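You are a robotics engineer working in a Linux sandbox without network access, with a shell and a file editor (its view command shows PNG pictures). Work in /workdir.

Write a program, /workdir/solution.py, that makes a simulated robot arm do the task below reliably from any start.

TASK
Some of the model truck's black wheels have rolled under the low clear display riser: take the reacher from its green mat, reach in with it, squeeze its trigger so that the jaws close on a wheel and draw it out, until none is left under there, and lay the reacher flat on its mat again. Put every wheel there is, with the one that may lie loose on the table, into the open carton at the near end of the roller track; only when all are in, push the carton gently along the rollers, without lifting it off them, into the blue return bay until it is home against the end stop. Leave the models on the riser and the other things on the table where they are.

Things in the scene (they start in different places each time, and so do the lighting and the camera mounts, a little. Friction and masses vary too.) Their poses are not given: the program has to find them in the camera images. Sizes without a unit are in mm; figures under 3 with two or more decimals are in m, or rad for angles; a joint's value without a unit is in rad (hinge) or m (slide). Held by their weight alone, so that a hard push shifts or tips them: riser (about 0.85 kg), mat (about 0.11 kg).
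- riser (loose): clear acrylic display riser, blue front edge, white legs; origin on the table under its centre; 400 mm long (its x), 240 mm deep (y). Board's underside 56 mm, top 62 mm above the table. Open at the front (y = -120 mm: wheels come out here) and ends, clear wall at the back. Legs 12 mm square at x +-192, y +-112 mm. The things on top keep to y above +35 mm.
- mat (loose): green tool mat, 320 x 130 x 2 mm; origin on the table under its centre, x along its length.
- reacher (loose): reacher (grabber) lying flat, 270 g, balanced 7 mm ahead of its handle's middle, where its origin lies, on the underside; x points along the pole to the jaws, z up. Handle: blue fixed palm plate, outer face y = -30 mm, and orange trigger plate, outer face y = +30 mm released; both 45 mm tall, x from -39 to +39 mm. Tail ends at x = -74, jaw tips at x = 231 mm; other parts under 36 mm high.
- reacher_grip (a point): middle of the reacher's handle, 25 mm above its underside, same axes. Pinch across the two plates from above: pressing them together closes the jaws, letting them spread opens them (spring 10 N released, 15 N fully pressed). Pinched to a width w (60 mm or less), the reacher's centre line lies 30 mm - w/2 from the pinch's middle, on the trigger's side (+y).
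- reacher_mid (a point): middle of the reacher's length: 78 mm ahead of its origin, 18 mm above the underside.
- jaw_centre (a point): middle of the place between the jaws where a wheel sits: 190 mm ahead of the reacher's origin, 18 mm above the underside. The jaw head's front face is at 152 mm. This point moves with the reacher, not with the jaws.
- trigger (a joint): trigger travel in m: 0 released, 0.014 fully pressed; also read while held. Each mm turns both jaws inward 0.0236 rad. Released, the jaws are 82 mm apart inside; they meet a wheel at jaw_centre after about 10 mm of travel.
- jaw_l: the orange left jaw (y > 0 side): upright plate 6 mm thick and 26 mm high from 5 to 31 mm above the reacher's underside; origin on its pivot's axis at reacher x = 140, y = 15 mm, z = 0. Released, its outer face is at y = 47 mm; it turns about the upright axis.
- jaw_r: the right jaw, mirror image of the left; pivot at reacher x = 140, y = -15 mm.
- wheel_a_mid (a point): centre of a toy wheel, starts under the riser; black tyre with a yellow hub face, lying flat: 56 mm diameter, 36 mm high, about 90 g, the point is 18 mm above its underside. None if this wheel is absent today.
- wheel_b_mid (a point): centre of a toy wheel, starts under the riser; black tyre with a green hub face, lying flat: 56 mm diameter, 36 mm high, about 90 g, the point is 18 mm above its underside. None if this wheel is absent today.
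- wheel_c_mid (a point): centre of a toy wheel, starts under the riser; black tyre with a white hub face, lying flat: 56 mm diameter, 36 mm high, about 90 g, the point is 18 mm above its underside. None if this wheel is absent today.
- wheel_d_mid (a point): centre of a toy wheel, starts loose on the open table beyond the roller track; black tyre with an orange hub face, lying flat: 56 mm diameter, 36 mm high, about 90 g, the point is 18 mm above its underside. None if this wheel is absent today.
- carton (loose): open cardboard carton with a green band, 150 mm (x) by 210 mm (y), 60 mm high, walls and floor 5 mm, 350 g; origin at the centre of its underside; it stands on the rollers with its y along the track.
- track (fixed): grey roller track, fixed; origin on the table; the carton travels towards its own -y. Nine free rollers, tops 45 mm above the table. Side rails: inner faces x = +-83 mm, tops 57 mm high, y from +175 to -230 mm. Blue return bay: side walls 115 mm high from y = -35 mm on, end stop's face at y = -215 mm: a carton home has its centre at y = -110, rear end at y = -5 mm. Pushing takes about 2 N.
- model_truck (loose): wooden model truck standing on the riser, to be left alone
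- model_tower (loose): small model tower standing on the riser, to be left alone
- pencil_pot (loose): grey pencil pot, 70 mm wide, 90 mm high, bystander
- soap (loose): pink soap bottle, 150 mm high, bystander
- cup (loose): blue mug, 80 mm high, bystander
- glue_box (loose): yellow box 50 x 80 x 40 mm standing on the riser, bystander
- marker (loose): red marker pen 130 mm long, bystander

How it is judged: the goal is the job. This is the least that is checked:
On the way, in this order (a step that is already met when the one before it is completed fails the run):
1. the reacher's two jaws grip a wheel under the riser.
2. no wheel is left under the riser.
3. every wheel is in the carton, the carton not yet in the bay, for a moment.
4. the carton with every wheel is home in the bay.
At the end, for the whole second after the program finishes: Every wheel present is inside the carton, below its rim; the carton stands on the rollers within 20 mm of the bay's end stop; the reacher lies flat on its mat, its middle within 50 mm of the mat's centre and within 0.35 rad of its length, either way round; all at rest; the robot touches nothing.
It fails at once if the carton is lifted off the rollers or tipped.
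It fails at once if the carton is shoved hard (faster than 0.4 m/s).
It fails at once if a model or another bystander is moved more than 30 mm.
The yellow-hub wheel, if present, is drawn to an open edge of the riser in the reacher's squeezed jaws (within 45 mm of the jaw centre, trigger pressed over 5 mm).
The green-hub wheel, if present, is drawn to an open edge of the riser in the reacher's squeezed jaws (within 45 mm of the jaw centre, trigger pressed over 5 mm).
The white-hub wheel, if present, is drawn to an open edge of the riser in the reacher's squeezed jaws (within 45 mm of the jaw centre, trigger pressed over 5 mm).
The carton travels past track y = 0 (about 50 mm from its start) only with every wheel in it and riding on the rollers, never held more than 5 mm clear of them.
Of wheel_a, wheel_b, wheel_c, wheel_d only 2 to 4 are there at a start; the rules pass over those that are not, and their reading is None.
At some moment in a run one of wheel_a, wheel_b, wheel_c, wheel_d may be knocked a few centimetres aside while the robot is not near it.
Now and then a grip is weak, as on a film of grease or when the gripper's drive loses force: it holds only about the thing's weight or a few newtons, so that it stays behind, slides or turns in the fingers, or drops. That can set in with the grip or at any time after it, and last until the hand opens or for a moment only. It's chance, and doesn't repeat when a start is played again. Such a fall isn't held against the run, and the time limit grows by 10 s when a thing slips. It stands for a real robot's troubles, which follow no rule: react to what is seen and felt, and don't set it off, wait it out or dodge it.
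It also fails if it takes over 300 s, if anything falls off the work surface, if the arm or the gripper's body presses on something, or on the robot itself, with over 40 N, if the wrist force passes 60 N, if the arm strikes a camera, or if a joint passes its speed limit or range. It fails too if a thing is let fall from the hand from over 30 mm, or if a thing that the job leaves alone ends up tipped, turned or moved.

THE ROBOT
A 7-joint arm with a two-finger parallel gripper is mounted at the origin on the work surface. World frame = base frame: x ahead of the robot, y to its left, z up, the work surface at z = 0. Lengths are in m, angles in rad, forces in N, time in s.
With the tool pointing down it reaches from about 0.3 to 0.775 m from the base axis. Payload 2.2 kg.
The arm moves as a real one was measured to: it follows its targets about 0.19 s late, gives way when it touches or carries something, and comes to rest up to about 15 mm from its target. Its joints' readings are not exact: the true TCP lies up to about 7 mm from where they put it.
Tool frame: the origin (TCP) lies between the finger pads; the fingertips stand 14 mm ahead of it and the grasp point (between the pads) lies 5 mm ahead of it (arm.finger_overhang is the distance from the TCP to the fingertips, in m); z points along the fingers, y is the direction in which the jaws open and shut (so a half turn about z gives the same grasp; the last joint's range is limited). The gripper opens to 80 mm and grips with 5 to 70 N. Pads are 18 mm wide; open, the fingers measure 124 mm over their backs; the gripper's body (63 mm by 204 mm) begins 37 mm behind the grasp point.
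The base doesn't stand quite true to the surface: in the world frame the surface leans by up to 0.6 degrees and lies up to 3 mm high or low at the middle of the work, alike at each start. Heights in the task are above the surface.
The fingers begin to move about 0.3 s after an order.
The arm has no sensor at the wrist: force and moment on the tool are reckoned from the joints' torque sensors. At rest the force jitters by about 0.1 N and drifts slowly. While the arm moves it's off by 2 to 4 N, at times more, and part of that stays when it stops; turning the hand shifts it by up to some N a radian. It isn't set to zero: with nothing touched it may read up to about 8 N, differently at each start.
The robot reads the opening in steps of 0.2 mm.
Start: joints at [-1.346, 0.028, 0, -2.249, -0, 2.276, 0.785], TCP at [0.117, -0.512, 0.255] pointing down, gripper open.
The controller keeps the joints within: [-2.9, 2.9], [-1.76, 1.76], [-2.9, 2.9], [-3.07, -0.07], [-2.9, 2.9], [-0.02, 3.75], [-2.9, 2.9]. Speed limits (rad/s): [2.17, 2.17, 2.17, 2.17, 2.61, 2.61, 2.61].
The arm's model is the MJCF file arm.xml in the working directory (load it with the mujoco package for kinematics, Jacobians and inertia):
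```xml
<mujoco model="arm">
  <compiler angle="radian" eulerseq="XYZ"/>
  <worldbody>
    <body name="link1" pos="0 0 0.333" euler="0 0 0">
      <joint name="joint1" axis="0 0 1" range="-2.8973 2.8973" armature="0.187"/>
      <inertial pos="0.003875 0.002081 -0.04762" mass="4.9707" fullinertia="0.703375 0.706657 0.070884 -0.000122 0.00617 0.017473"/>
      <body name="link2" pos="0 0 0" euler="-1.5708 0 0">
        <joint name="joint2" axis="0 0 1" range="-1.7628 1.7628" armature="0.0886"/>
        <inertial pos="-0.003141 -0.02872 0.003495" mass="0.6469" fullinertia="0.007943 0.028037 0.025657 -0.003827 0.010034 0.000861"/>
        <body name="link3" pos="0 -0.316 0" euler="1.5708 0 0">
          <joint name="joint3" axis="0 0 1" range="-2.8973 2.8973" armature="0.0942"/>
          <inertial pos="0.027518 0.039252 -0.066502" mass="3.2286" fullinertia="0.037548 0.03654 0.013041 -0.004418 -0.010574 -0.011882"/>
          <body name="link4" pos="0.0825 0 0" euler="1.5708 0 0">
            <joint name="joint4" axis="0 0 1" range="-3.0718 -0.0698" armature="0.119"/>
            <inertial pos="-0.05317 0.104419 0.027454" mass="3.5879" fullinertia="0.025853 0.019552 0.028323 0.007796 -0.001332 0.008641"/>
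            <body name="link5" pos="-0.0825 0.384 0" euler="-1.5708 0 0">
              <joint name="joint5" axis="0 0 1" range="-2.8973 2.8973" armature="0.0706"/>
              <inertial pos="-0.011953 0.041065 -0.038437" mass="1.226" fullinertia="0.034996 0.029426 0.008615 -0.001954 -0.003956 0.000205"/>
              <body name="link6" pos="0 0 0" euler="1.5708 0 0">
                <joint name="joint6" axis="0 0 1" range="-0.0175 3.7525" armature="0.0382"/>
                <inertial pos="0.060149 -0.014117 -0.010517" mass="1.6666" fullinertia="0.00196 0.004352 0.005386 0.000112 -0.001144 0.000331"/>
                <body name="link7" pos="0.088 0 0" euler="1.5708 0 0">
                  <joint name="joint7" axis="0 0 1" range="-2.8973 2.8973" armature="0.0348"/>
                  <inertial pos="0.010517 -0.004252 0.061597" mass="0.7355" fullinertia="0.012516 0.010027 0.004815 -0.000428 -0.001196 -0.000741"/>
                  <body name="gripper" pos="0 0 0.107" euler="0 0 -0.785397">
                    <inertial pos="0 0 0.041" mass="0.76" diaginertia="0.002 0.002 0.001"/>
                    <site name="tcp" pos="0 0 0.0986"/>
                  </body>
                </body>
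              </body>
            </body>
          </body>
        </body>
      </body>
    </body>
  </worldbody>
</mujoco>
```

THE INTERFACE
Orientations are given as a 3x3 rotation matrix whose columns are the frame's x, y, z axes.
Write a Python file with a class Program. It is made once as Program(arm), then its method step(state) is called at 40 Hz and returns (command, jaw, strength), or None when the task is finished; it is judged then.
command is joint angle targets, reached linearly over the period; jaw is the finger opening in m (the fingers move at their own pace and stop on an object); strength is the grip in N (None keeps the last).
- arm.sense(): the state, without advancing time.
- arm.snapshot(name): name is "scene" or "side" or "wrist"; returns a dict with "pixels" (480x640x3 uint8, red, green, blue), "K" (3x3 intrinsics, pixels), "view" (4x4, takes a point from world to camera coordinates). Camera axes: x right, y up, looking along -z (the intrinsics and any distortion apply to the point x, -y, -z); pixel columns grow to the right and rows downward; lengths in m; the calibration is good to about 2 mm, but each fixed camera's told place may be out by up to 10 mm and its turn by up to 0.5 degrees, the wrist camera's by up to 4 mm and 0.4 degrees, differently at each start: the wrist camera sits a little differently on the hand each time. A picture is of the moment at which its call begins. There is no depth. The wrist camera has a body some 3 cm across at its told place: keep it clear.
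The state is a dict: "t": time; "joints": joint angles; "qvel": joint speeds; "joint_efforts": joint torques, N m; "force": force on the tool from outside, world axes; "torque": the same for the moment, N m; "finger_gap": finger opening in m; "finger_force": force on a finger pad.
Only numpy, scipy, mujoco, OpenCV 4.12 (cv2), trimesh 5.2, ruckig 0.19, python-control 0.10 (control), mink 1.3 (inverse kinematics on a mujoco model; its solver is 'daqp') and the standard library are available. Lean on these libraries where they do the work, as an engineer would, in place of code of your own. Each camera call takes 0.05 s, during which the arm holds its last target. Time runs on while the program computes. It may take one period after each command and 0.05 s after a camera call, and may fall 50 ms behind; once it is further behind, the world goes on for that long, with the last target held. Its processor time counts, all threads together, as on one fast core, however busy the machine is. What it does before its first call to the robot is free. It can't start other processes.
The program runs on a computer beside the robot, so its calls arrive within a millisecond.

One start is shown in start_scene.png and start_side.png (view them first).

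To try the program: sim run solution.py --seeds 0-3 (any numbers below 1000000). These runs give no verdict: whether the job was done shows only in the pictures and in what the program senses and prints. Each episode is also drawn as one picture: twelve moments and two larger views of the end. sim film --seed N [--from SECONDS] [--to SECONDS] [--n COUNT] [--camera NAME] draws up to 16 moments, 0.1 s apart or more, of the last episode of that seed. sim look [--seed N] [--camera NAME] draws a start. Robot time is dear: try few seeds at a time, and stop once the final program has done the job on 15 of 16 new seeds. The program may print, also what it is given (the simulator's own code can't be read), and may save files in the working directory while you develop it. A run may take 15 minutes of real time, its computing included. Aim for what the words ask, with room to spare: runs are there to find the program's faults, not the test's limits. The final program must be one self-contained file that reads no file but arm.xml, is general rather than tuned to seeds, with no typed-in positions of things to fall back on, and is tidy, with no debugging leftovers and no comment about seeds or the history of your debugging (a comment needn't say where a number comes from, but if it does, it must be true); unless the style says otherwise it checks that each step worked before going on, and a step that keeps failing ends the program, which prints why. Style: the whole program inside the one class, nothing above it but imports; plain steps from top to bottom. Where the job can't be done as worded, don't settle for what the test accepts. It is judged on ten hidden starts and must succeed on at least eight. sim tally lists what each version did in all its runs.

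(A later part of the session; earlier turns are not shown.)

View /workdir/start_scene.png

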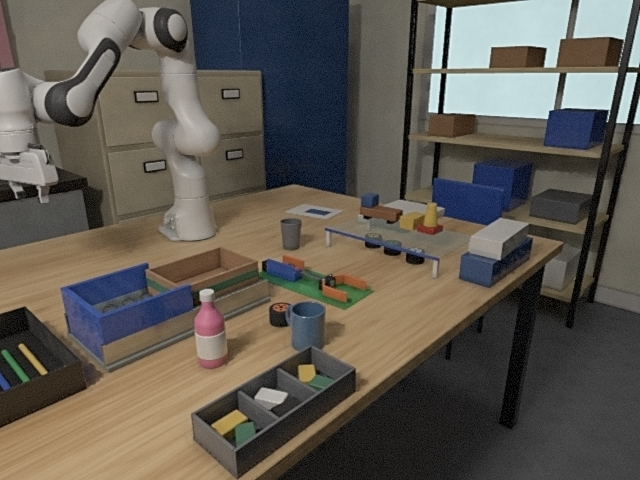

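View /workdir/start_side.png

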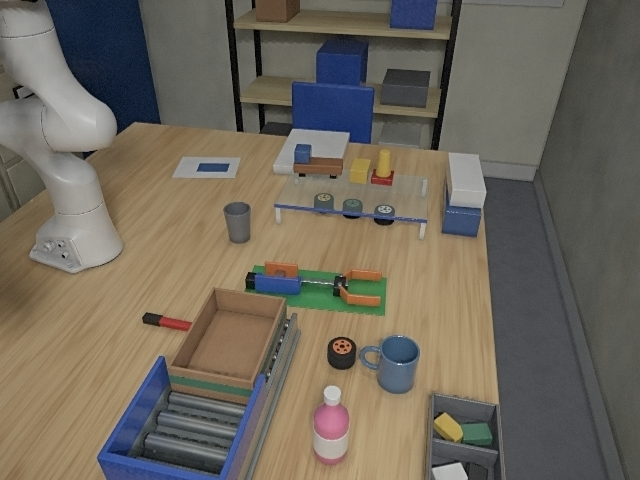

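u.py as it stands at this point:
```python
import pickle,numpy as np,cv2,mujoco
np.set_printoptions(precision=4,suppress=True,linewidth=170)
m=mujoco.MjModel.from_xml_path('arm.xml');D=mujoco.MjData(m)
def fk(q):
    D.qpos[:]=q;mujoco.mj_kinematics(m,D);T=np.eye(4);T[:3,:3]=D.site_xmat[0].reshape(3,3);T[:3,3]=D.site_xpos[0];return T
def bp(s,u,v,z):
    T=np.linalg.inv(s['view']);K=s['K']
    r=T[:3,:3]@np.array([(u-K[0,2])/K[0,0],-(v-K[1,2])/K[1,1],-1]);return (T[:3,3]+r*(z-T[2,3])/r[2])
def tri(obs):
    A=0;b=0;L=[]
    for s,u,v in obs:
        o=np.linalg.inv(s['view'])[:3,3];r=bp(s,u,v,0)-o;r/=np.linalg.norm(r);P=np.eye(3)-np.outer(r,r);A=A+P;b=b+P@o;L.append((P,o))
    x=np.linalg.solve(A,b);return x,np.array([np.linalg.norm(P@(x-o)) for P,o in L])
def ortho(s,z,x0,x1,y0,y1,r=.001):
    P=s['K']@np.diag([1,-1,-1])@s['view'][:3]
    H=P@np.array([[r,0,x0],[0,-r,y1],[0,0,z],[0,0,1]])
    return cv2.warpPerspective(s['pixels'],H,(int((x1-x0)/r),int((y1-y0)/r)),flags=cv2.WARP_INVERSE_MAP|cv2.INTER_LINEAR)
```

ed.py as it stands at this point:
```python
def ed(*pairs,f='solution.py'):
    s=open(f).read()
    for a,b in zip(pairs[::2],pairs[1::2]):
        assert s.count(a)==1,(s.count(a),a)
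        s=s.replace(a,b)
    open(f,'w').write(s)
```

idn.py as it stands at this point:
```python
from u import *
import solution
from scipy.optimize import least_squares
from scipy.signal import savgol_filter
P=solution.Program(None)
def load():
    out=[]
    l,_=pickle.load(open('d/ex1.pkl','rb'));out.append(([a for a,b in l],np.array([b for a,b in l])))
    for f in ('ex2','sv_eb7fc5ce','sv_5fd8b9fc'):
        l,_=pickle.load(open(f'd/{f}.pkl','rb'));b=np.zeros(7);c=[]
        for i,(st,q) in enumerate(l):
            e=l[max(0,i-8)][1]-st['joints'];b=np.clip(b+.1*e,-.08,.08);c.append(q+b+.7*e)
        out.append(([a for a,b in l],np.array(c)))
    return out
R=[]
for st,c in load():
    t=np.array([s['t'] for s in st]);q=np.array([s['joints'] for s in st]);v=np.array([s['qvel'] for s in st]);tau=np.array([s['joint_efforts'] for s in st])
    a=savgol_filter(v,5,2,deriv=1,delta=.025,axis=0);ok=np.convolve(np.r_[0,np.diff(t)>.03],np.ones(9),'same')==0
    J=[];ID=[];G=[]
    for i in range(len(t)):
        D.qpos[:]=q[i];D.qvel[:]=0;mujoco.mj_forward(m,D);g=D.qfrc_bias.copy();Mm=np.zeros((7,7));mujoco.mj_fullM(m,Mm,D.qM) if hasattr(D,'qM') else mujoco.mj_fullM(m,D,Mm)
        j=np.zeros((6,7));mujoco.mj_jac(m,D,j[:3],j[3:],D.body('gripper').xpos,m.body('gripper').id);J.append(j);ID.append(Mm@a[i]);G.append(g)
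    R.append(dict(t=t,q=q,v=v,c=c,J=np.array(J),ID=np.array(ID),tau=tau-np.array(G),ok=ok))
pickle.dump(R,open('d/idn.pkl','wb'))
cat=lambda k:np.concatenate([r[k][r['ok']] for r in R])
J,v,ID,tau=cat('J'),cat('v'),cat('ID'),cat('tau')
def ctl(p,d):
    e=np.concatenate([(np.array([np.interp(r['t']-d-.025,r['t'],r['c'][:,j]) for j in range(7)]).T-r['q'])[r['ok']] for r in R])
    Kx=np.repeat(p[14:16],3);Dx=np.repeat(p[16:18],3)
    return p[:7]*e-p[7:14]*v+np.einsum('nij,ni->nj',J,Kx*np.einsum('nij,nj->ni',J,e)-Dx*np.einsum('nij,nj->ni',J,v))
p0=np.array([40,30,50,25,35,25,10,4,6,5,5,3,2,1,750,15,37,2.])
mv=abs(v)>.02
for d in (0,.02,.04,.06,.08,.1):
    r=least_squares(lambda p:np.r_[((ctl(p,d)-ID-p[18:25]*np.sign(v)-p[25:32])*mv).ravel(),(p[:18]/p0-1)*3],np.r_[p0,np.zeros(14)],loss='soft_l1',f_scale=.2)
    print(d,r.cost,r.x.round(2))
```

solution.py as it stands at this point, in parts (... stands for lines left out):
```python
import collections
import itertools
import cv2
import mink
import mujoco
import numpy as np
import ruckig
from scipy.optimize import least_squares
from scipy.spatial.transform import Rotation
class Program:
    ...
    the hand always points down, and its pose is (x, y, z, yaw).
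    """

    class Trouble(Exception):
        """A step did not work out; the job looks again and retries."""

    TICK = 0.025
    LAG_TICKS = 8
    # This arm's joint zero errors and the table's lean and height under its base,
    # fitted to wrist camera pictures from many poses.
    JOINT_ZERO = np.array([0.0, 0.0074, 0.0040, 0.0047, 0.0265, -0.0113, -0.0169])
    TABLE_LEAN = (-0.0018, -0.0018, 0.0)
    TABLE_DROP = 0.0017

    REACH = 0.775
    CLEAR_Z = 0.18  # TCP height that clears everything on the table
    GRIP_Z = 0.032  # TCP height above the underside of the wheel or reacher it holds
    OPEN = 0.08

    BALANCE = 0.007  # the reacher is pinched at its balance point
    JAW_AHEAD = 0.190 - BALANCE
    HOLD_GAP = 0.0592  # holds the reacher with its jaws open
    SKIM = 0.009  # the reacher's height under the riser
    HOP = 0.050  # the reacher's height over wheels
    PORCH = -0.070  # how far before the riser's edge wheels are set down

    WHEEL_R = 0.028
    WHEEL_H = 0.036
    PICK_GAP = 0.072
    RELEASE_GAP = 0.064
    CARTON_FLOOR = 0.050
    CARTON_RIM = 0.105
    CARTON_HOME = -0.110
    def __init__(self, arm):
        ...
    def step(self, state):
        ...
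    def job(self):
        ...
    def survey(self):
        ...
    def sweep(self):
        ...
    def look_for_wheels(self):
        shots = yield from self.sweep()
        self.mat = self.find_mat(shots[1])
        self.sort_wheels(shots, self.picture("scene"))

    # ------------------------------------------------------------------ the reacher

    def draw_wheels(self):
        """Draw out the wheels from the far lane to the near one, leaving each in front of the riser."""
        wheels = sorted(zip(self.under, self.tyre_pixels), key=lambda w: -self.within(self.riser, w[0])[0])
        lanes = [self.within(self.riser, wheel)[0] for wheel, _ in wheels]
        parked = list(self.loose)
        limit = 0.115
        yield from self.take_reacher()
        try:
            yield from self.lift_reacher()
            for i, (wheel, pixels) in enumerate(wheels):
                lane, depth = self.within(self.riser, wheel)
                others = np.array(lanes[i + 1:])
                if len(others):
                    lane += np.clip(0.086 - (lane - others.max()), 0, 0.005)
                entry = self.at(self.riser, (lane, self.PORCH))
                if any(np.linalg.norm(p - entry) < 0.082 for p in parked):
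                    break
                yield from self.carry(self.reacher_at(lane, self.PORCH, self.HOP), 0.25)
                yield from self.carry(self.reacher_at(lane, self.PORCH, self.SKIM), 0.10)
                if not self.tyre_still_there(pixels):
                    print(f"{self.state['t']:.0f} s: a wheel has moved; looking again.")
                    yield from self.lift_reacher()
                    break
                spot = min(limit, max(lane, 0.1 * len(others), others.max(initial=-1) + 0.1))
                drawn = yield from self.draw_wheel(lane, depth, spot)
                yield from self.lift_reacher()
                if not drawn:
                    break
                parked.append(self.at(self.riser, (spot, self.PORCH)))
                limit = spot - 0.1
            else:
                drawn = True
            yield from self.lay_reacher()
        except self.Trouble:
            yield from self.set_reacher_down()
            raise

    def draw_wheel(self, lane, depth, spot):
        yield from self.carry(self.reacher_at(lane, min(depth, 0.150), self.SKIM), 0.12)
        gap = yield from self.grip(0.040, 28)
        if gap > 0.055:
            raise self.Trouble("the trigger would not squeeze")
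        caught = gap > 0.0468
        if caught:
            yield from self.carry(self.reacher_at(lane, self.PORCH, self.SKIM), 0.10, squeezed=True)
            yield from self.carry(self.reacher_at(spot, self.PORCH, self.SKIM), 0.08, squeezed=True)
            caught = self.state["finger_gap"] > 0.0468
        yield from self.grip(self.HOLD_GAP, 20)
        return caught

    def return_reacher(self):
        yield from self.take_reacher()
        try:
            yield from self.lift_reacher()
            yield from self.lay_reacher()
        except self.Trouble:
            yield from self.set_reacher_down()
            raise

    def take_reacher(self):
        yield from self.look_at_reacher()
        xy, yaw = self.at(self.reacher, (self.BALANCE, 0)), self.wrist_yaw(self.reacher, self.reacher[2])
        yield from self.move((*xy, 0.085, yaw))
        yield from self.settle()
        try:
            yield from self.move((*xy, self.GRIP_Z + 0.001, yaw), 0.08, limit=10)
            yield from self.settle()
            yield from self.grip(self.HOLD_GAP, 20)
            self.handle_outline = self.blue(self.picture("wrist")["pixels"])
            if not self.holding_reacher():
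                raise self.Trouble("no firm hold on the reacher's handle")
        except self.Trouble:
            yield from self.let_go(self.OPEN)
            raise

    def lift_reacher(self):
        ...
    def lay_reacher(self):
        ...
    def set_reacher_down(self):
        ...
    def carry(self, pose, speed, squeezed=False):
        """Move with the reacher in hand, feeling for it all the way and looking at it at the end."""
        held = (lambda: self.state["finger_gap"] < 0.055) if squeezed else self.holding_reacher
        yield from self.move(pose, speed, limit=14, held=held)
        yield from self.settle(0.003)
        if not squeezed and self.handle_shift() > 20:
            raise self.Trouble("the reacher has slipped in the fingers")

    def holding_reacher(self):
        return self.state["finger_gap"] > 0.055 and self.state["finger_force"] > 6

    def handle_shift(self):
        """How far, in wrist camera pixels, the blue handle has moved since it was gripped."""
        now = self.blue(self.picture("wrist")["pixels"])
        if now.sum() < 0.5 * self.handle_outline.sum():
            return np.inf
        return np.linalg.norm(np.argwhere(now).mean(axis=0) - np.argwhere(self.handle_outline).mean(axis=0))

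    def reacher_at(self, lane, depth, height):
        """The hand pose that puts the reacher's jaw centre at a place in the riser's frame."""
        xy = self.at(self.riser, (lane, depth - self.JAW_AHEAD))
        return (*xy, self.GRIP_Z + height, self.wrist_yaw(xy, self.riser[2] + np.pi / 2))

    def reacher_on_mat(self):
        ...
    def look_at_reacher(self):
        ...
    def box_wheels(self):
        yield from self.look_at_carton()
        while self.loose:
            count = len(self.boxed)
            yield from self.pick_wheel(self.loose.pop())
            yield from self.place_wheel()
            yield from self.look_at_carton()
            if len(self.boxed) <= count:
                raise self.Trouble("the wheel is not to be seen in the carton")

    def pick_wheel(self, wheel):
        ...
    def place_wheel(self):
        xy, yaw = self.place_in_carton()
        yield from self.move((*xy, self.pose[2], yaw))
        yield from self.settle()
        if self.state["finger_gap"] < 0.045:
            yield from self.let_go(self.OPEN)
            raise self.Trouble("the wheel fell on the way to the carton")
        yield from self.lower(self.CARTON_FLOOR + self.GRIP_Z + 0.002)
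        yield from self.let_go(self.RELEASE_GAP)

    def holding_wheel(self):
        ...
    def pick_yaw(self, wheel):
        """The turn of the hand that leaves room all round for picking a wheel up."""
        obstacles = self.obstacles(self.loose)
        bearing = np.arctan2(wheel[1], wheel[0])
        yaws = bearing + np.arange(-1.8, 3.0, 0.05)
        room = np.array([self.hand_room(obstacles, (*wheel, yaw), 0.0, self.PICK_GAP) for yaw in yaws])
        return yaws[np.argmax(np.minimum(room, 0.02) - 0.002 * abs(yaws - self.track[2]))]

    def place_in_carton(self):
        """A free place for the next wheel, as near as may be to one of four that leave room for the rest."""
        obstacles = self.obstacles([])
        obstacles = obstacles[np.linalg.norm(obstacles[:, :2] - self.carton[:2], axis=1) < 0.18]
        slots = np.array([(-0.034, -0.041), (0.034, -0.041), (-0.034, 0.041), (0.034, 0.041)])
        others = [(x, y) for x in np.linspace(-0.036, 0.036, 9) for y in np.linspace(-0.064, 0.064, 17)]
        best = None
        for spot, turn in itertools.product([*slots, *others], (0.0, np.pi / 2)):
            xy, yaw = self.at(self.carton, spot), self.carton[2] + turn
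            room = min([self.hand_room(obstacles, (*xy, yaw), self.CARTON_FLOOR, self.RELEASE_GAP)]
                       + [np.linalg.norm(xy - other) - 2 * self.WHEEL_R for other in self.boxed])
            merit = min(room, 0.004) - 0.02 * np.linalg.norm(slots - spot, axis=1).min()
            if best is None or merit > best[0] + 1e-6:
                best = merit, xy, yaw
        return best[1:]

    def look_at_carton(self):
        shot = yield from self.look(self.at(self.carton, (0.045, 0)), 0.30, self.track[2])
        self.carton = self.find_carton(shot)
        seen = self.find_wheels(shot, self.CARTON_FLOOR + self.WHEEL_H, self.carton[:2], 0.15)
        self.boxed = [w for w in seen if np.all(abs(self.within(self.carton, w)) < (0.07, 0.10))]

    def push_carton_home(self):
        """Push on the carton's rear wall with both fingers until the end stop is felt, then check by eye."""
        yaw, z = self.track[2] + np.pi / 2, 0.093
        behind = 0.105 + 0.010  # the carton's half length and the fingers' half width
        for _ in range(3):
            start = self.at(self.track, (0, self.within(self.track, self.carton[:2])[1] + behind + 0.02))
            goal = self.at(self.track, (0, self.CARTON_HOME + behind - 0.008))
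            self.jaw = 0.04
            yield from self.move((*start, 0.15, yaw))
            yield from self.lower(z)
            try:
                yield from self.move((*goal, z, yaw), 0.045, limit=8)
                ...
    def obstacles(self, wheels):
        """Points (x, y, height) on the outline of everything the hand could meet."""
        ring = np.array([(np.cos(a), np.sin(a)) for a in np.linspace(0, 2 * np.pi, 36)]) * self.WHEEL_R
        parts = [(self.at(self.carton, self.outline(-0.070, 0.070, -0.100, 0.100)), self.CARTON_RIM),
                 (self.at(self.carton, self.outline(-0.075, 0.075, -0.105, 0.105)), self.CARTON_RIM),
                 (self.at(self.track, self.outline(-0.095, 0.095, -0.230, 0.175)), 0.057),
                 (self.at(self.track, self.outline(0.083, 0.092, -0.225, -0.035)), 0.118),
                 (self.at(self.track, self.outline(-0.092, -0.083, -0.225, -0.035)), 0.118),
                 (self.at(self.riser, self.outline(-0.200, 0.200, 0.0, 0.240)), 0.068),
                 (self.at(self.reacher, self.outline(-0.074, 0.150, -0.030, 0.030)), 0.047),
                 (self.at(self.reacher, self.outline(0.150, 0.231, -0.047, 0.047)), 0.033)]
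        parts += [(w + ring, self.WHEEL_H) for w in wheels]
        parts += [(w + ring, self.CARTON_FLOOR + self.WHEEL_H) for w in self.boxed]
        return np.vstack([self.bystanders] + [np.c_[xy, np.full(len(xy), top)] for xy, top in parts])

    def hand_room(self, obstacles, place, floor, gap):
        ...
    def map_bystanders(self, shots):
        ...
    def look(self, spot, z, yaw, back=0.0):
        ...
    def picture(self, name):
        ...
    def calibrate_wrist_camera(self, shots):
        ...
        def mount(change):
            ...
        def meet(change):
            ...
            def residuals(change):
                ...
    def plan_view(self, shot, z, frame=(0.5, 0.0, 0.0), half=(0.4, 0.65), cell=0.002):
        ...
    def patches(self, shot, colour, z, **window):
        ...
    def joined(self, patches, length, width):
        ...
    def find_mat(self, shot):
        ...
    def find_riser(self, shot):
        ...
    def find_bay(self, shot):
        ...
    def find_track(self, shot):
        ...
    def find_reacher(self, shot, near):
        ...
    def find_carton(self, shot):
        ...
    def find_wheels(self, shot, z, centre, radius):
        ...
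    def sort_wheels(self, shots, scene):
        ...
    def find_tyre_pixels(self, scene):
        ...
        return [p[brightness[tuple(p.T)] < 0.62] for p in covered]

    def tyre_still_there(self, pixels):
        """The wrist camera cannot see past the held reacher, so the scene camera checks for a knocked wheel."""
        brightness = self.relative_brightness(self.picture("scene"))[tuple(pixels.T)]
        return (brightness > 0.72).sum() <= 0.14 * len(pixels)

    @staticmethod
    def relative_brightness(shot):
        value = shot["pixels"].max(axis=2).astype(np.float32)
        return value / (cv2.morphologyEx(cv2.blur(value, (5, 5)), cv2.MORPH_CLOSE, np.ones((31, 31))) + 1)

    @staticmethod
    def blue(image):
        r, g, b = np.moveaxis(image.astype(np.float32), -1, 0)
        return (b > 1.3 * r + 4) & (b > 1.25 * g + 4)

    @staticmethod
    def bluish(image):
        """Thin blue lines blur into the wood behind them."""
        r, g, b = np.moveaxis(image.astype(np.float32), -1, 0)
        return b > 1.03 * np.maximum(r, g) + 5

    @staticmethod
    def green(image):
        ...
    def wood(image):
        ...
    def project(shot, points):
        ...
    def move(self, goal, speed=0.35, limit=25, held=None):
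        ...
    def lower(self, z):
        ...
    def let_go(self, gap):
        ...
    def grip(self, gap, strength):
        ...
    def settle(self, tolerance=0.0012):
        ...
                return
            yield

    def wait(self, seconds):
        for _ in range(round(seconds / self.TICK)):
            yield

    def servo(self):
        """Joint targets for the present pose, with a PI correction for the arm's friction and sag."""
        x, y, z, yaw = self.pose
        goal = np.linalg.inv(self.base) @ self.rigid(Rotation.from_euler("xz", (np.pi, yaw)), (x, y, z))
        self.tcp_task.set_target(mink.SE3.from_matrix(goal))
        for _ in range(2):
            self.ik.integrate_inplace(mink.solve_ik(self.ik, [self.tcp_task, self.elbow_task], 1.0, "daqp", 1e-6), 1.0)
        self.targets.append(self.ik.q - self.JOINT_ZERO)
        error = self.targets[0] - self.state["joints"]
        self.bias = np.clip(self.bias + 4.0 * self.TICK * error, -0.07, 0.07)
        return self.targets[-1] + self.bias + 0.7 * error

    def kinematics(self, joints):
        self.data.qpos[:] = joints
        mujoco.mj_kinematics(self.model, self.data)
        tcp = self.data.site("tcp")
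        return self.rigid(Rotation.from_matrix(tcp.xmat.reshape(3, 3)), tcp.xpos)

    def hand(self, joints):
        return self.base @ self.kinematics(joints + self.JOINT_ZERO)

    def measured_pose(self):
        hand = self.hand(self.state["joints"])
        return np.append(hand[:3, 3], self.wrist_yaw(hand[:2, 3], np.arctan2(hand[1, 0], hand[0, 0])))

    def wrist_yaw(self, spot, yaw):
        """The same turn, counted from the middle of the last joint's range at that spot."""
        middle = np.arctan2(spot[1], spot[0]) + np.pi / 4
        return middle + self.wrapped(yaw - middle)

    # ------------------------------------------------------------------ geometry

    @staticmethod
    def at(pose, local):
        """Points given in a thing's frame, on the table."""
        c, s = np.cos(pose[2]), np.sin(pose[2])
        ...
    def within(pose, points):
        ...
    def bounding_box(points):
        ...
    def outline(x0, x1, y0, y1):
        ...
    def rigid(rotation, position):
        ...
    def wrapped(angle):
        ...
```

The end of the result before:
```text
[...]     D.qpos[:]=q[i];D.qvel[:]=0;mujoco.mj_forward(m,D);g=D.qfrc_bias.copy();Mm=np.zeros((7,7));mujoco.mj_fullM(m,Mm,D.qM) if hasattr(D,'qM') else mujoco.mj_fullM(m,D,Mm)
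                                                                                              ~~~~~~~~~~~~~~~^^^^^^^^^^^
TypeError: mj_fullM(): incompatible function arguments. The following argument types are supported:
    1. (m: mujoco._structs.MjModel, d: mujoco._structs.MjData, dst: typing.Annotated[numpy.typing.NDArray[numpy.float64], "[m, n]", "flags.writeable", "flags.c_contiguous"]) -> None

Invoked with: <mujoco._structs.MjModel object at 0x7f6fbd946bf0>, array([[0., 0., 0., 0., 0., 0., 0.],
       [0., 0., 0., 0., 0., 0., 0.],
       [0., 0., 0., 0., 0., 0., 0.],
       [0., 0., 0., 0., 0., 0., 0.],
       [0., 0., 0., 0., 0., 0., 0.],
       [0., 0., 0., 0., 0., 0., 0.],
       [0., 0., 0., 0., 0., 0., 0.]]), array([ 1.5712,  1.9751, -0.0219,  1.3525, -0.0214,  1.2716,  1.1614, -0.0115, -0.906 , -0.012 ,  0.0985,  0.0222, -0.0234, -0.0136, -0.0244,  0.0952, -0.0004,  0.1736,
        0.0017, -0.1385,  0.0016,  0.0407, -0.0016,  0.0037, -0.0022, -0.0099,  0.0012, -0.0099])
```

```bash
cd /workdir; sed -i "s/mujoco.mj_fullM(m,Mm,D.qM) if hasattr(D,'qM') else //" idn.py; OMP_NUM_THREADS=1 python idn.py
```

```text
0 116.8583078951698 [ 22.29  16.85  46.82   7.96  35.     9.75  -0.73   4.14   3.65   5.05   2.49   3.     1.39  -0.11 213.36   5.19  33.15   0.98   0.49   0.66   0.37   0.34  -0.     0.26
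   0.06   0.04  -0.98  -0.19   0.51   0.     0.12  -0.  ]
0.02 97.62671814804362 [ 26.33  18.64  47.77  10.94  35.    12.32  -0.68   4.44   4.08   5.04   3.1    3.     1.56  -0.09 252.38   7.43  34.65   1.26   0.54   0.72   0.49   0.41   0.     0.34
   0.09   0.04  -1.15  -0.17   0.6    0.     0.15  -0.  ]
0.04 80.16953750331197 [ 31.59  21.04  49.03  15.4   35.    15.89   0.61   4.82   4.66   5.03   3.93   3.     1.75   0.11 300.41  10.67  35.54   1.63   0.61   0.81   0.64   0.5   -0.     0.46
   0.14   0.03  -1.36  -0.15   0.72   0.     0.18  -0.01]
0.06 71.65546829284604 [ 38.42  24.46  50.65  21.83  35.    20.56   5.36   5.28   5.42   5.01   4.99   3.     1.93   0.71 359.45  15.07  35.48   2.05   0.7    0.92   0.84   0.63   0.     0.62
   0.26   0.02  -1.63  -0.12   0.87  -0.     0.23  -0.02]
0.08 95.01470532968783 [ 46.96  29.63  52.74  29.9   35.    25.82  10.     5.7    6.42   4.99   6.12   3.     1.97   1.11 432.54  19.96  34.28   2.35   0.8    1.08   1.05   0.79   0.     0.79
   0.39   0.01  -1.98  -0.11   1.05   0.     0.28  -0.04]
0.1 176.69127969181096 [ 56.14  37.49  52.6   36.49  35.    30.8    3.42   5.66   7.43   4.99   6.72   3.     1.81   0.35 513.02  20.14  31.82   1.9    0.91   1.28   1.2    0.95  -0.     0.88
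   0.3    0.    -2.34  -0.1    1.2    0.     0.3   -0.03]
```

```bash
cd /workdir; cat > plant.py <<'E'
from u import *
class Plant:
    def __init__(s,q,p=None):
        s.m=mujoco.MjModel.from_xml_path('arm.xml');s.m.opt.timestep=.0025;s.m.opt.gravity[:]=0;s.m.opt.integrator=3;s.d=mujoco.MjData(s.m);s.d.qpos[:]=q
        p=np.r_[.75,1.0,.95,.7,.7,.7,.33,.075,3.2,400,1,1] if p is None else p
        s.m.dof_frictionloss[:]=p[:7];s.m.dof_solimp[:,:2]=.999;s.m.dof_solref[:,0]=.005;s.p=p
        s.m.dof_damping[:]=np.array([4,6,5,5,3,2,1])*p[10];s.T=[-1,0];s.C=[q,q];s.j=np.zeros((6,7))
    def run(s,c,t1):
        t=s.d.time;s.T+=[t+.025];s.C+=[c]
        if t1>t+.03: s.T+=[t1];s.C+=[c]
        T=np.array(s.T[-12:]);C=np.array(s.C[-12:]);ts=t+np.arange(round((t1-t)/.0025))*.0025-s.p[7]
        U=np.array([np.interp(ts,T,C[:,k]) for k in range(7)]).T
        for u in U:
            mujoco.mj_step1(s.m,s.d);mujoco.mj_jac(s.m,s.d,s.j[:3],s.j[3:],s.d.xpos[-1],s.m.nbody-1);e=u-s.d.qpos;J=s.j
            s.d.qfrc_applied[:]=np.array([40,30,50,25,35,25,10])*e+J.T@(np.repeat([s.p[9],15],3)*(J@e)-s.p[11]*np.repeat([37,2],3)*(J@s.d.qvel))-s.p[8]*J[2]+s.d.qfrc_bias
            mujoco.mj_step2(s.m,s.d)
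if __name__=='__main__':
    from scipy.optimize import least_squares
    R=pickle.load(open('d/idn.pkl','rb'))
    def res(p):
        o=[]
        for r in (R[0],R[1],R[2]):
            P=Plant(r['q'][0],p)
            for i in range(800):
                if r['t'][i+1]-P.d.time>.03: P.run(P.C[-1],r['t'][i+1]-.025)
                P.run(r['c'][i],r['t'][i+1]);o.append(P.d.qpos-r['q'][i+1])
        return np.ravel(o)*1000
    p=np.r_[.75,1.0,.95,.7,.7,.7,.33,.075,3.2,400,1,1];print(res(p).reshape(-1,7).std(0))
    r=least_squares(res,p,x_scale=p,diff_step=.02,max_nfev=7);print(r.x,r.fun.reshape(-1,7).std(0));np.save('d/plant.npy',r.x)
E
time OMP_NUM_THREADS=1 python plant.py
```

```text
[2.3326 2.3945 2.4673 2.4218 0.0301 1.576  1.0858]
[  0.8897   0.9833   1.1334   0.721    0.1596   0.7267   0.311    0.0657   3.1799 398.3134   1.0633   1.1237] [2.3434 1.8868 2.8295 1.853  0.5956 1.2467 1.3701]

real	0m50.983s
user	0m50.759s
sys	0m0.111s
```

```bash
cd /workdir; cp solution.py v1.py; python - <<'E'
from ed import ed
s=open('solution.py').read()
a=s.index("    def servo(self):");b=s.index("    def kinematics(")
ed(s[a:b],'''    def servo(self):
        """Joint targets for the present pose.

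        The arm hangs on its targets by soft springs, so they are led by as much as it takes to overcome
        inertia, damping and friction, and a PI correction takes up the rest.
        """
        x, y, z, yaw = self.pose
        goal = np.linalg.inv(self.base) @ self.rigid(Rotation.from_euler("xz", (np.pi, yaw)), (x, y, z))
        self.tcp_task.set_target(mink.SE3.from_matrix(goal))
        for _ in range(3):
            self.ik.integrate_inplace(mink.solve_ik(self.ik, [self.tcp_task, self.elbow_task], 1.0, "daqp", 1e-6), 1.0)
        joints = self.ik.q - self.JOINT_ZERO
        self.targets.extend([joints] * max(1, self.targets.maxlen - len(self.targets)))

        before, now, after = self.targets[-3], self.targets[-2], self.targets[-1]
        speed = (after - before) / (2 * self.TICK)
        acceleration = np.clip((after - 2 * now + before) / self.TICK ** 2, -6, 6)
        jacobian, inertial = np.zeros((6, 7)), np.zeros(7)
        mujoco.mj_makeM(self.model, self.ik.data)
        mujoco.mj_mulM(self.model, self.ik.data, inertial, acceleration)
        mujoco.mj_jacBody(self.model, self.ik.data, jacobian[:3], jacobian[3:], self.model.body("gripper").id)
        stiffness = np.diag(self.JOINT_STIFFNESS) + jacobian.T * self.HAND_STIFFNESS @ jacobian
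        damping = np.diag(self.JOINT_DAMPING) + jacobian.T * self.HAND_DAMPING @ jacobian

        error = self.targets[0] - self.state["joints"]
        urge = np.clip((speed + self.KU * error) / self.V0, -1, 1)
        torque = inertial + damping @ speed + self.JOINT_FRICTION * urge + self.SAG * jacobian[2]
        self.bias = np.clip(self.bias + self.KI * self.TICK * error, -0.04, 0.04)
        return now + np.linalg.solve(stiffness, torque) + self.bias + self.KP * error

''',"    LAG_TICKS = 8\n","""    LAG_TICKS = 5
    KP, KI, KU, V0 = 0.3, 1.5, 0, 0.01
    # How the arm follows its targets, from logged moves.
    JOINT_STIFFNESS = np.array([40, 30, 50, 25, 35, 25, 10])
    JOINT_DAMPING = np.array([4, 6, 5, 5, 3, 2, 1])
    JOINT_FRICTION = np.array([0.75, 0.95, 0.95, 0.7, 0.5, 0.7, 0.31])
    HAND_STIFFNESS = np.repeat([400, 15], 3)
    HAND_DAMPING = np.repeat([37, 2], 3)
    SAG = 3.2  # newtons of the hand's weight that the arm does not make up for
""")
E
cat > tune.py <<'E'
from plant import *
import solution,v1,sys
def trial(cls,fr=1,load=0,**kw):
    C=type('C',(cls,),kw);P=C(None);q0=np.array([-0.05,0.19,0,-2.287,0,2.477,.733])
    pl=Plant(q0,np.r_[np.array([.8,1.0,1.0,.71,.7,.71,.32])*fr,.07,3.2+load,400,1.03,1.05])
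    marks=[]
    def job():
        P.ik.update(q0+P.JOINT_ZERO);P.pose=P.measured_pose();yield from P.wait(1.5);marks.append(len(L))
        for g,v in [((.62,.27,.36,1.57),.35),((.46,-.05,.18,.1),.35),((.5,-.03,.085,.1),.35),((.5,-.03,.033,.1),.08),((.5,-.03,.082,.1),.12),((.68,-.02,.082,1.57),.25),((.68,-.02,.041,1.57),.1),((.68,.14,.041,1.57),.12),((.68,-.02,.041,1.57),.1),((.71,-.02,.041,1.57),.08),((.71,-.02,.082,1.57),.12),((.6,-.02,.082,1.57),.25),((.45,-.33,.16,0),.35),((.45,-.33,.084,0),.1)]:
            yield from P.move(g,v);yield from P.settle();marks.append(len(L))
    P.steps=job();L=[]
    while True:
        st=dict(t=pl.d.time,joints=pl.d.qpos+np.random.randn(7)*3e-5,qvel=pl.d.qvel+np.random.randn(7)*.002,force=np.zeros(3));r=P.step(st)
        if r is None:break
        H=P.hand(st['joints']);L.append(np.r_[H[:3,3],H[2,:2],P.pose[:3],abs(pl.d.qvel).max()]);pl.run(r[0],pl.d.time+.025)
    L=np.array(L);n=P.LAG_TICKS;e=np.linalg.norm(L[n:,:3]-L[:-n,5:8],axis=1)*1000
    print(fr,load,kw,'T %.1f'%(len(L)*.025),'peak',np.array([e[a-n:b-n].max() for a,b in zip(marks,marks[1:])]).round(0),'end %.1f'%np.mean([e[b-n-1] for b in marks[1:]]),'tilt %.1f'%(abs(L[marks[0]:,3:5]).max()*1000),'v %.2f'%L[:,8].max())
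trial(v1.Program)
for kw in [dict(LAG_TICKS=4),dict(),dict(LAG_TICKS=6),dict(KP=0,KI=1),dict(KP=.6,KI=2),dict(KU=2),dict(KU=2,KI=.7),dict(KU=4,V0=.02,KI=1),dict(KU=3,V0=.01,KI=1,KP=0)]:
    for fr,ld in((1,0),(.75,2.7),(1.25,0)): trial(solution.Program,fr,ld,**kw)
E
OMP_NUM_THREADS=1 python tune.py
```

```text
1 0 {} T 36.1 peak [ 9.  7. 17.  6.  5.  5.  8.  7.  5.  7.  4. 15. 11.  4.] end 0.9 tilt 17.4 v 1.25
1 0 {'LAG_TICKS': 4} T 38.2 peak [5. 5. 4. 4. 3. 4. 2. 2. 2. 1. 2. 4. 6. 2.] end 1.5 tilt 11.7 v 1.14
0.75 2.7 {'LAG_TICKS': 4} T 35.1 peak [5. 5. 6. 3. 2. 4. 2. 2. 2. 1. 2. 6. 5. 2.] end 1.2 tilt 7.4 v 1.13
1.25 0 {'LAG_TICKS': 4} T 36.4 peak [5. 5. 4. 6. 5. 5. 3. 3. 2. 3. 3. 5. 6. 3.] end 1.6 tilt 16.1 v 1.16
1 0 {} T 24.6 peak [4. 1. 1. 1. 1. 1. 0. 1. 1. 1. 1. 2. 2. 1.] end 0.5 tilt 12.0 v 1.11
0.75 2.7 {} T 25.4 peak [3. 2. 2. 1. 2. 2. 1. 2. 2. 1. 2. 2. 1. 2.] end 0.7 tilt 6.0 v 1.10
1.25 0 {} T 29.1 peak [4. 2. 3. 2. 4. 5. 1. 1. 3. 2. 2. 4. 3. 3.] end 0.9 tilt 16.3 v 1.13
1 0 {'LAG_TICKS': 6} T 37.1 peak [7. 5. 6. 5. 2. 4. 4. 4. 2. 2. 2. 5. 6. 2.] end 1.3 tilt 12.0 v 1.10
0.75 2.7 {'LAG_TICKS': 6} T 34.6 peak [7. 5. 5. 5. 4. 4. 4. 4. 2. 3. 3. 4. 6. 2.] end 1.3 tilt 5.9 v 1.08
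1.25 0 {'LAG_TICKS': 6} T 38.3 peak [7. 5. 6. 5. 3. 6. 4. 3. 3. 2. 3. 7. 6. 3.] end 1.5 tilt 16.3 v 1.12
1 0 {'KP': 0, 'KI': 1} T 25.0 peak [4. 1. 1. 1. 1. 1. 0. 1. 1. 1. 1. 1. 3. 1.] end 0.6 tilt 12.4 v 1.11
0.75 2.7 {'KP': 0, 'KI': 1} T 30.3 peak [4. 2. 2. 2. 3. 4. 1. 2. 2. 2. 2. 3. 3. 2.] end 0.9 tilt 7.2 v 1.10
1.25 0 {'KP': 0, 'KI': 1} T 32.6 peak [4. 2. 4. 3. 3. 6. 2. 1. 3. 2. 3. 3. 3. 3.] end 1.3 tilt 17.3 v 1.12
1 0 {'KP': 0.6, 'KI': 2} T 24.1 peak [3. 1. 1. 1. 1. 1. 0. 2. 1. 1. 1. 1. 2. 1.] end 0.4 tilt 11.4 v 1.11
0.75 2.7 {'KP': 0.6, 'KI': 2} T 24.3 peak [3. 2. 2. 1. 2. 2. 1. 2. 1. 1. 2. 1. 1. 2.] end 0.5 tilt 5.6 v 1.10
1.25 0 {'KP': 0.6, 'KI': 2} T 26.2 peak [3. 2. 4. 1. 3. 2. 1. 2. 3. 2. 2. 2. 3. 2.] end 0.7 tilt 15.6 v 1.13
1 0 {'KU': 2} T 24.1 peak [2. 1. 1. 1. 1. 2. 0. 1. 1. 1. 1. 2. 1. 1.] end 0.5 tilt 2.1 v 1.11
0.75 2.7 {'KU': 2} T 24.1 peak [1. 1. 2. 1. 2. 2. 1. 2. 2. 1. 2. 1. 1. 2.] end 0.5 tilt 6.0 v 1.10
1.25 0 {'KU': 2} T 26.1 peak [2. 2. 3. 1. 4. 4. 1. 2. 2. 2. 2. 2. 1. 2.] end 0.8 tilt 6.1 v 1.13
1 0 {'KU': 2, 'KI': 0.7} T 24.1 peak [1. 1. 1. 1. 1. 1. 0. 1. 1. 1. 1. 1. 1. 1.] end 0.5 tilt 1.3 v 1.11
0.75 2.7 {'KU': 2, 'KI': 0.7} T 24.1 peak [2. 2. 2. 1. 2. 1. 1. 1. 2. 1. 2. 1. 1. 2.] end 0.7 tilt 5.6 v 1.10
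1.25 0 {'KU': 2, 'KI': 0.7} T 29.1 peak [2. 1. 3. 1. 3. 3. 1. 2. 3. 1. 2. 1. 1. 3.] end 1.0 tilt 6.2 v 1.12
1 0 {'KU': 4, 'V0': 0.02, 'KI': 1} T 24.1 peak [2. 1. 1. 1. 1. 1. 1. 2. 1. 1. 1. 1. 1. 1.] end 0.6 tilt 1.9 v 1.11
0.75 2.7 {'KU': 4, 'V0': 0.02, 'KI': 1} T 24.1 peak [2. 2. 2. 1. 2. 1. 1. 2. 2. 1. 2. 2. 1. 2.] end 0.5 tilt 5.7 v 1.10
1.25 0 {'KU': 4, 'V0': 0.02, 'KI': 1} T 29.2 peak [2. 1. 2. 1. 4. 4. 1. 2. 3. 2. 2. 2. 2. 3.] end 1.0 tilt 6.9 v 1.13
1 0 {'KU': 3, 'V0': 0.01, 'KI': 1, 'KP': 0} T 24.1 peak [1. 1. 1. 1. 1. 1. 0. 2. 1. 1. 1. 1. 1. 1.] end 0.5 tilt 1.9 v 1.11
0.75 2.7 {'KU': 3, 'V0': 0.01, 'KI': 1, 'KP': 0} T 25.4 peak [2. 2. 3. 1. 3. 1. 1. 2. 2. 1. 2. 1. 2. 2.] end 0.7 tilt 6.7 v 1.10
1.25 0 {'KU': 3, 'V0': 0.01, 'KI': 1, 'KP': 0} T 27.0 peak [2. 2. 3. 1. 4. 5. 1. 2. 3. 2. 3. 1. 1. 3.] end 0.9 tilt 7.9 v 1.12
```

```bash
cd /workdir; python - <<'E'
from ed import ed
s=open('solution.py').read()
def seg(a,b): i=s.index(a);return s[i:s.index(b,i)]
ed("    KP, KI, KU, V0 = 0.3, 1.5, 0, 0.01\n","",
"(speed + self.KU * error) / self.V0","(speed + 2.0 * error) / 0.01","self.KI * self.TICK","1.5 * self.TICK","self.KP * error","0.4 * error",
"SKIM = 0.009","SKIM = 0.007",
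seg("    def draw_wheels(self):","    def return_reacher"),'''    def draw_wheels(self):
        yield from self.take_reacher()
        try:
            yield from self.lift_reacher()
            hitch = yield from self.work_through_lanes()
            yield from self.lay_reacher()
        except self.Trouble:
            yield from self.set_reacher_down()
            raise
        if hitch:
            raise self.Trouble(hitch)

    def work_through_lanes(self):
        """Draw out the wheels from the far lane to the near one; returns why it stopped early, if it did."""
        wheels = sorted(zip(self.under, self.tyre_pixels), key=lambda w: -self.within(self.riser, w[0])[0])
        lanes = [self.within(self.riser, wheel)[0] for wheel, _ in wheels]
        parked = [self.within(self.riser, wheel) for wheel in self.loose]
        last_free = 0.115
        for i, (wheel, pixels) in enumerate(wheels):
            lane, depth = self.within(self.riser, wheel)
            next_lane = max(lanes[i + 1:], default=-np.inf)
            lane += np.clip(0.086 - (lane - next_lane), 0, 0.005)  # keep the open jaw off the neighbour
            spot = min(last_free, max(lane, next_lane + 0.1, 0.1 * len(lanes[i + 1:])))
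            if any(abs(u - (lane + spot) / 2) < 0.082 + abs(lane - spot) / 2 and abs(v - self.PORCH) < 0.07
                   for u, v in parked):
                return "a wheel already drawn out is in the way"
            yield from self.carry(self.reacher_at(lane, self.PORCH, self.HOP), 0.25)
            yield from self.carry(self.reacher_at(lane, self.PORCH, self.SKIM), 0.10)
            if not self.tyre_still_there(pixels):
                yield from self.lift_reacher()
                return "the wheel has moved since it was seen"
            drawn = yield from self.draw_wheel(lane, depth, spot)
            yield from self.lift_reacher()
            if not drawn:
                return "the jaws closed on nothing"
            parked.append((spot, self.PORCH))
            last_free = spot - 0.1

    def draw_wheel(self, lane, depth, spot):
        """Reach in, squeeze, draw the wheel out and slide it to its spot; returns whether the jaws held it."""
        height = self.SKIM if depth < 0.135 else 0.004  # that far in, the tall handle passes under the edge too
        yield from self.carry(self.reacher_at(lane, min(depth, 0.165), height), 0.12)
        gap = yield from self.grip(0.040, 28)
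        if gap > 0.055:
            raise self.Trouble("the trigger would not squeeze")
        if gap > self.EMPTY_GAP:
            yield from self.carry(self.reacher_at(lane, self.PORCH, self.SKIM), 0.12, squeezed=True)
            yield from self.carry(self.reacher_at(spot, self.PORCH, self.SKIM), 0.10, squeezed=True)
        caught = self.state["finger_gap"] > self.EMPTY_GAP
        yield from self.grip(self.HOLD_GAP, 20)
        return caught

''',
"    SKIM =","    EMPTY_GAP = 0.0466  # squeezed to less than this, the jaws hold nothing\n    SKIM =",
'''self.handle_outline = self.blue(self.picture("wrist")["pixels"])''','''self.handle_picture = self.blueness(self.picture("wrist")["pixels"])''',
seg('''        now = self.blue(self.picture("wrist")''',"    def reacher_at"),'''        now = cv2.copyMakeBorder(self.blueness(self.picture("wrist")["pixels"]), *[16] * 4, cv2.BORDER_REPLICATE)
        _, match, _, place = cv2.minMaxLoc(cv2.matchTemplate(now, self.handle_picture, cv2.TM_CCOEFF_NORMED))
        return 2 * np.linalg.norm(np.subtract(place, 16)) if match > 0.6 else np.inf

''',
'''    @staticmethod
    def bluish(''','''    @staticmethod
    def blueness(image):
        """How blue each pixel is, at half size."""
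        r, g, b = np.moveaxis(cv2.pyrDown(image).astype(np.float32), -1, 0)
        return np.clip((b - np.maximum(r, g)) / (b + 10), 0.15, 0.4)

    @staticmethod
    def bluish(''',
"self.handle_shift() > 20","self.handle_shift() > 18",
'''        yield from self.place_wheel()
            yield from self.look_at_carton()''','''        yield from self.place_wheel()
            yield from self.look_at_carton()''',
'''        xy, yaw = self.place_in_carton()
''','''        source = self.pose
        xy, yaw = self.place_in_carton()
''',
'''        yield from self.lower(self.CARTON_FLOOR + self.GRIP_Z + 0.002)
''','''        yield from self.lower(self.CARTON_FLOOR + self.GRIP_Z + 0.001)
        if self.pose[2] > self.CARTON_FLOOR + self.GRIP_Z + 0.022:
            yield from self.move((*xy, source[2], yaw), 0.2)
            yield from self.move(source)
            yield from self.lower(self.GRIP_Z + 0.001)
            yield from self.let_go(self.PICK_GAP)
            raise self.Trouble("the chosen place in the carton was not free")
''',
seg("    def place_in_carton(self):","    def look_at_carton"),'''    def place_in_carton(self):
        """Where and how turned to set the next wheel so that the most room is left for it and those to come."""
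        walls = self.obstacles([])
        walls = walls[np.linalg.norm(walls[:, :2] - self.carton[:2], axis=1) < 0.18]
        spots = list(itertools.product(np.linspace(-0.036, 0.036, 13), np.linspace(-0.066, 0.066, 23)))
        places = np.array([(*self.at(self.carton, spot), self.carton[2] + turn)
                           for turn in (0.0, np.pi / 2) for spot in spots])
        room = np.array([self.hand_room(walls, place, self.CARTON_FLOOR, self.RELEASE_GAP) for place in places])
        places, room = places[room > 0], np.minimum(room[room > 0], 0.006)

        def room_beside(wheel):
            """A finger that comes down on a neighbour only means a short drop, so it counts for less."""
            offsets = np.array([abs(self.within(place, wheel)) for place in places])
            finger = np.linalg.norm(np.maximum(offsets - (0.011, self.RELEASE_GAP / 2 + 0.015), 0), axis=-1)
            return np.minimum(np.linalg.norm(offsets, axis=-1) - 2 * self.WHEEL_R, np.maximum(finger - self.WHEEL_R, 0))

        for wheel in self.boxed:
            room = np.minimum(room, room_beside(wheel))
        beside = room_beside(places[:, :2]).T
        first, worst, left = np.arange(len(places)), room, np.minimum(room, beside)
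        for _ in range(self.wheel_count - len(self.boxed) - 1):
            merit = np.minimum(worst[:, None], left)
            spread = np.maximum(left, 0).mean(axis=1, keepdims=True)
            plan, then = np.unravel_index(np.argsort(-(merit + 0.01 * spread), axis=None)[:6000], merit.shape)
            first, worst, left = first[plan], merit[plan, then], np.minimum(left[plan], beside[then])
        best = places[first[np.argmax(worst + 0.1 * room[first])]]
        return best[:2], best[2]

''',
'''        parts += [(w + ring, self.CARTON_FLOOR + self.WHEEL_H) for w in self.boxed]
''','')
E
cat > t.py <<'E'
from u import *
import solution,time
P=solution.Program(None)
r=pickle.load(open('d/run_317b2f29.pkl','rb'));vars(P).update(r['v'])
for s in r['shots']:
    if s['by']=='take_reacher': P.handle_picture=P.blueness(s['pixels'])
    if s['by']=='handle_shift':
        P.picture=lambda n:s;print(P.handle_shift(),end=' ')
print()
P.carton=np.append(P.at(P.track,(0,.033)),P.track[2]);rng=np.random.default_rng(0)
for tr in range(14):
    P.boxed=[];P.wheel_count=4 if tr!=1 else 3;k=rng.integers(1,4) if tr>1 else 9;o=[];t=time.process_time()
    for i in range(P.wheel_count):
        if i==k:
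            j=rng.integers(i)
            for _ in range(99):
                a=rng.uniform(0,7);n=np.clip(P.within(P.carton,P.boxed[j])+rng.uniform(.03,.06)*np.array([np.cos(a),np.sin(a)]),(-.042,-.072),(.042,.072));n=P.at(P.carton,n)
                if all(np.linalg.norm(n-b)>.056 for x,b in enumerate(P.boxed) if x!=j): P.boxed[j]=n;break
        xy,y=P.place_in_carton()
        fr=min([np.linalg.norm(np.maximum(abs(P.within((*xy,y),b))-(.011,.047),0))-.028 for b in P.boxed]+[.099])
        o.append('(%3.0f %3.0f %.0f) w%3.0f f%3.0f'%(*P.within(P.carton,xy)*1000,y,1000*min([np.linalg.norm(xy-b)-.056 for b in P.boxed]+[.099]),fr*1000));P.boxed.append(xy)
    print(k,*o,round(time.process_time()-t,1))
E
OMP_NUM_THREADS=1 python t.py
```

```text
0.0 2.0 2.0 2.0 2.0 2.8284271247461903 2.0 2.0 2.0 2.0 2.0 2.0 2.0 0.0 
9 (-30   6 0) w 99 f 99 (-12  66 2) w  7 f 21 ( 30 -42 0) w 21 f 21 ( 36  36 0) w  1 f  3 1.0
9 (-36 -36 0) w 99 f 99 ( 36 -36 0) w 16 f 33 (  0  36 0) w 24 f  7 0.5
3 (-30   6 0) w 99 f 99 (-12  66 2) w  7 f 21 ( 30 -42 0) w 21 f 21 ( 36  42 0) w  9 f  9 1.0
1 (-30   6 0) w 99 f 99 (-36  18 0) w 13 f 15 (  6  66 2) w  8 f  9 (-36 -42 0) w  0 f-15 1.1
1 (-30   6 0) w 99 f 99 (-30  42 0) w 27 f  7 ( 36  42 0) w 10 f 27 ( 24 -42 0) w 10 f  9 0.9
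2 (-30   6 0) w 99 f 99 (-12  66 2) w  7 f 21 ( 18 -42 0) w 12 f  9 ( 36  12 0) w  1 f-18 1.0
3 (-30   6 0) w 99 f 99 (-12  66 2) w  7 f 21 ( 30 -42 0) w 21 f 21 (  6  12 2) w  1 f 15 0.9
1 (-30   6 0) w 99 f 99 ( 36 -36 0) w 48 f 42 ( 18  42 0) w  5 f  4 (-24 -42 0) w  4 f  0 1.0
2 (-30   6 0) w 99 f 99 (-12  66 2) w  7 f 21 ( 18 -36 0) w  8 f  9 ( 36  18 0) w  1 f-18 1.0
3 (-30   6 0) w 99 f 99 (-12  66 2) w  7 f 21 ( 30 -42 0) w 21 f 21 ( 36  36 0) w  1 f  6 1.0
2 (-30   6 0) w 99 f 99 (-12  66 2) w  7 f 21 ( 36  42 0) w 19 f 27 ( 18 -42 0) w 12 f  9 0.9
2 (-30   6 0) w 99 f 99 (-12  66 2) w  7 f 21 ( 36 -42 0) w 23 f 38 ( 36  36 0) w  1 f  3 0.9
1 (-30   6 0) w 99 f 99 ( 12  66 2) w 28 f 45 (-36 -42 0) w  3 f 15 (-36  36 0) w  1 f  3 1.0
1 (-30   6 0) w 99 f 99 ( -6  66 2) w  9 f 26 (-36 -42 0) w  1 f -2 ( 36 -42 0) w -1 f -4 1.0
```

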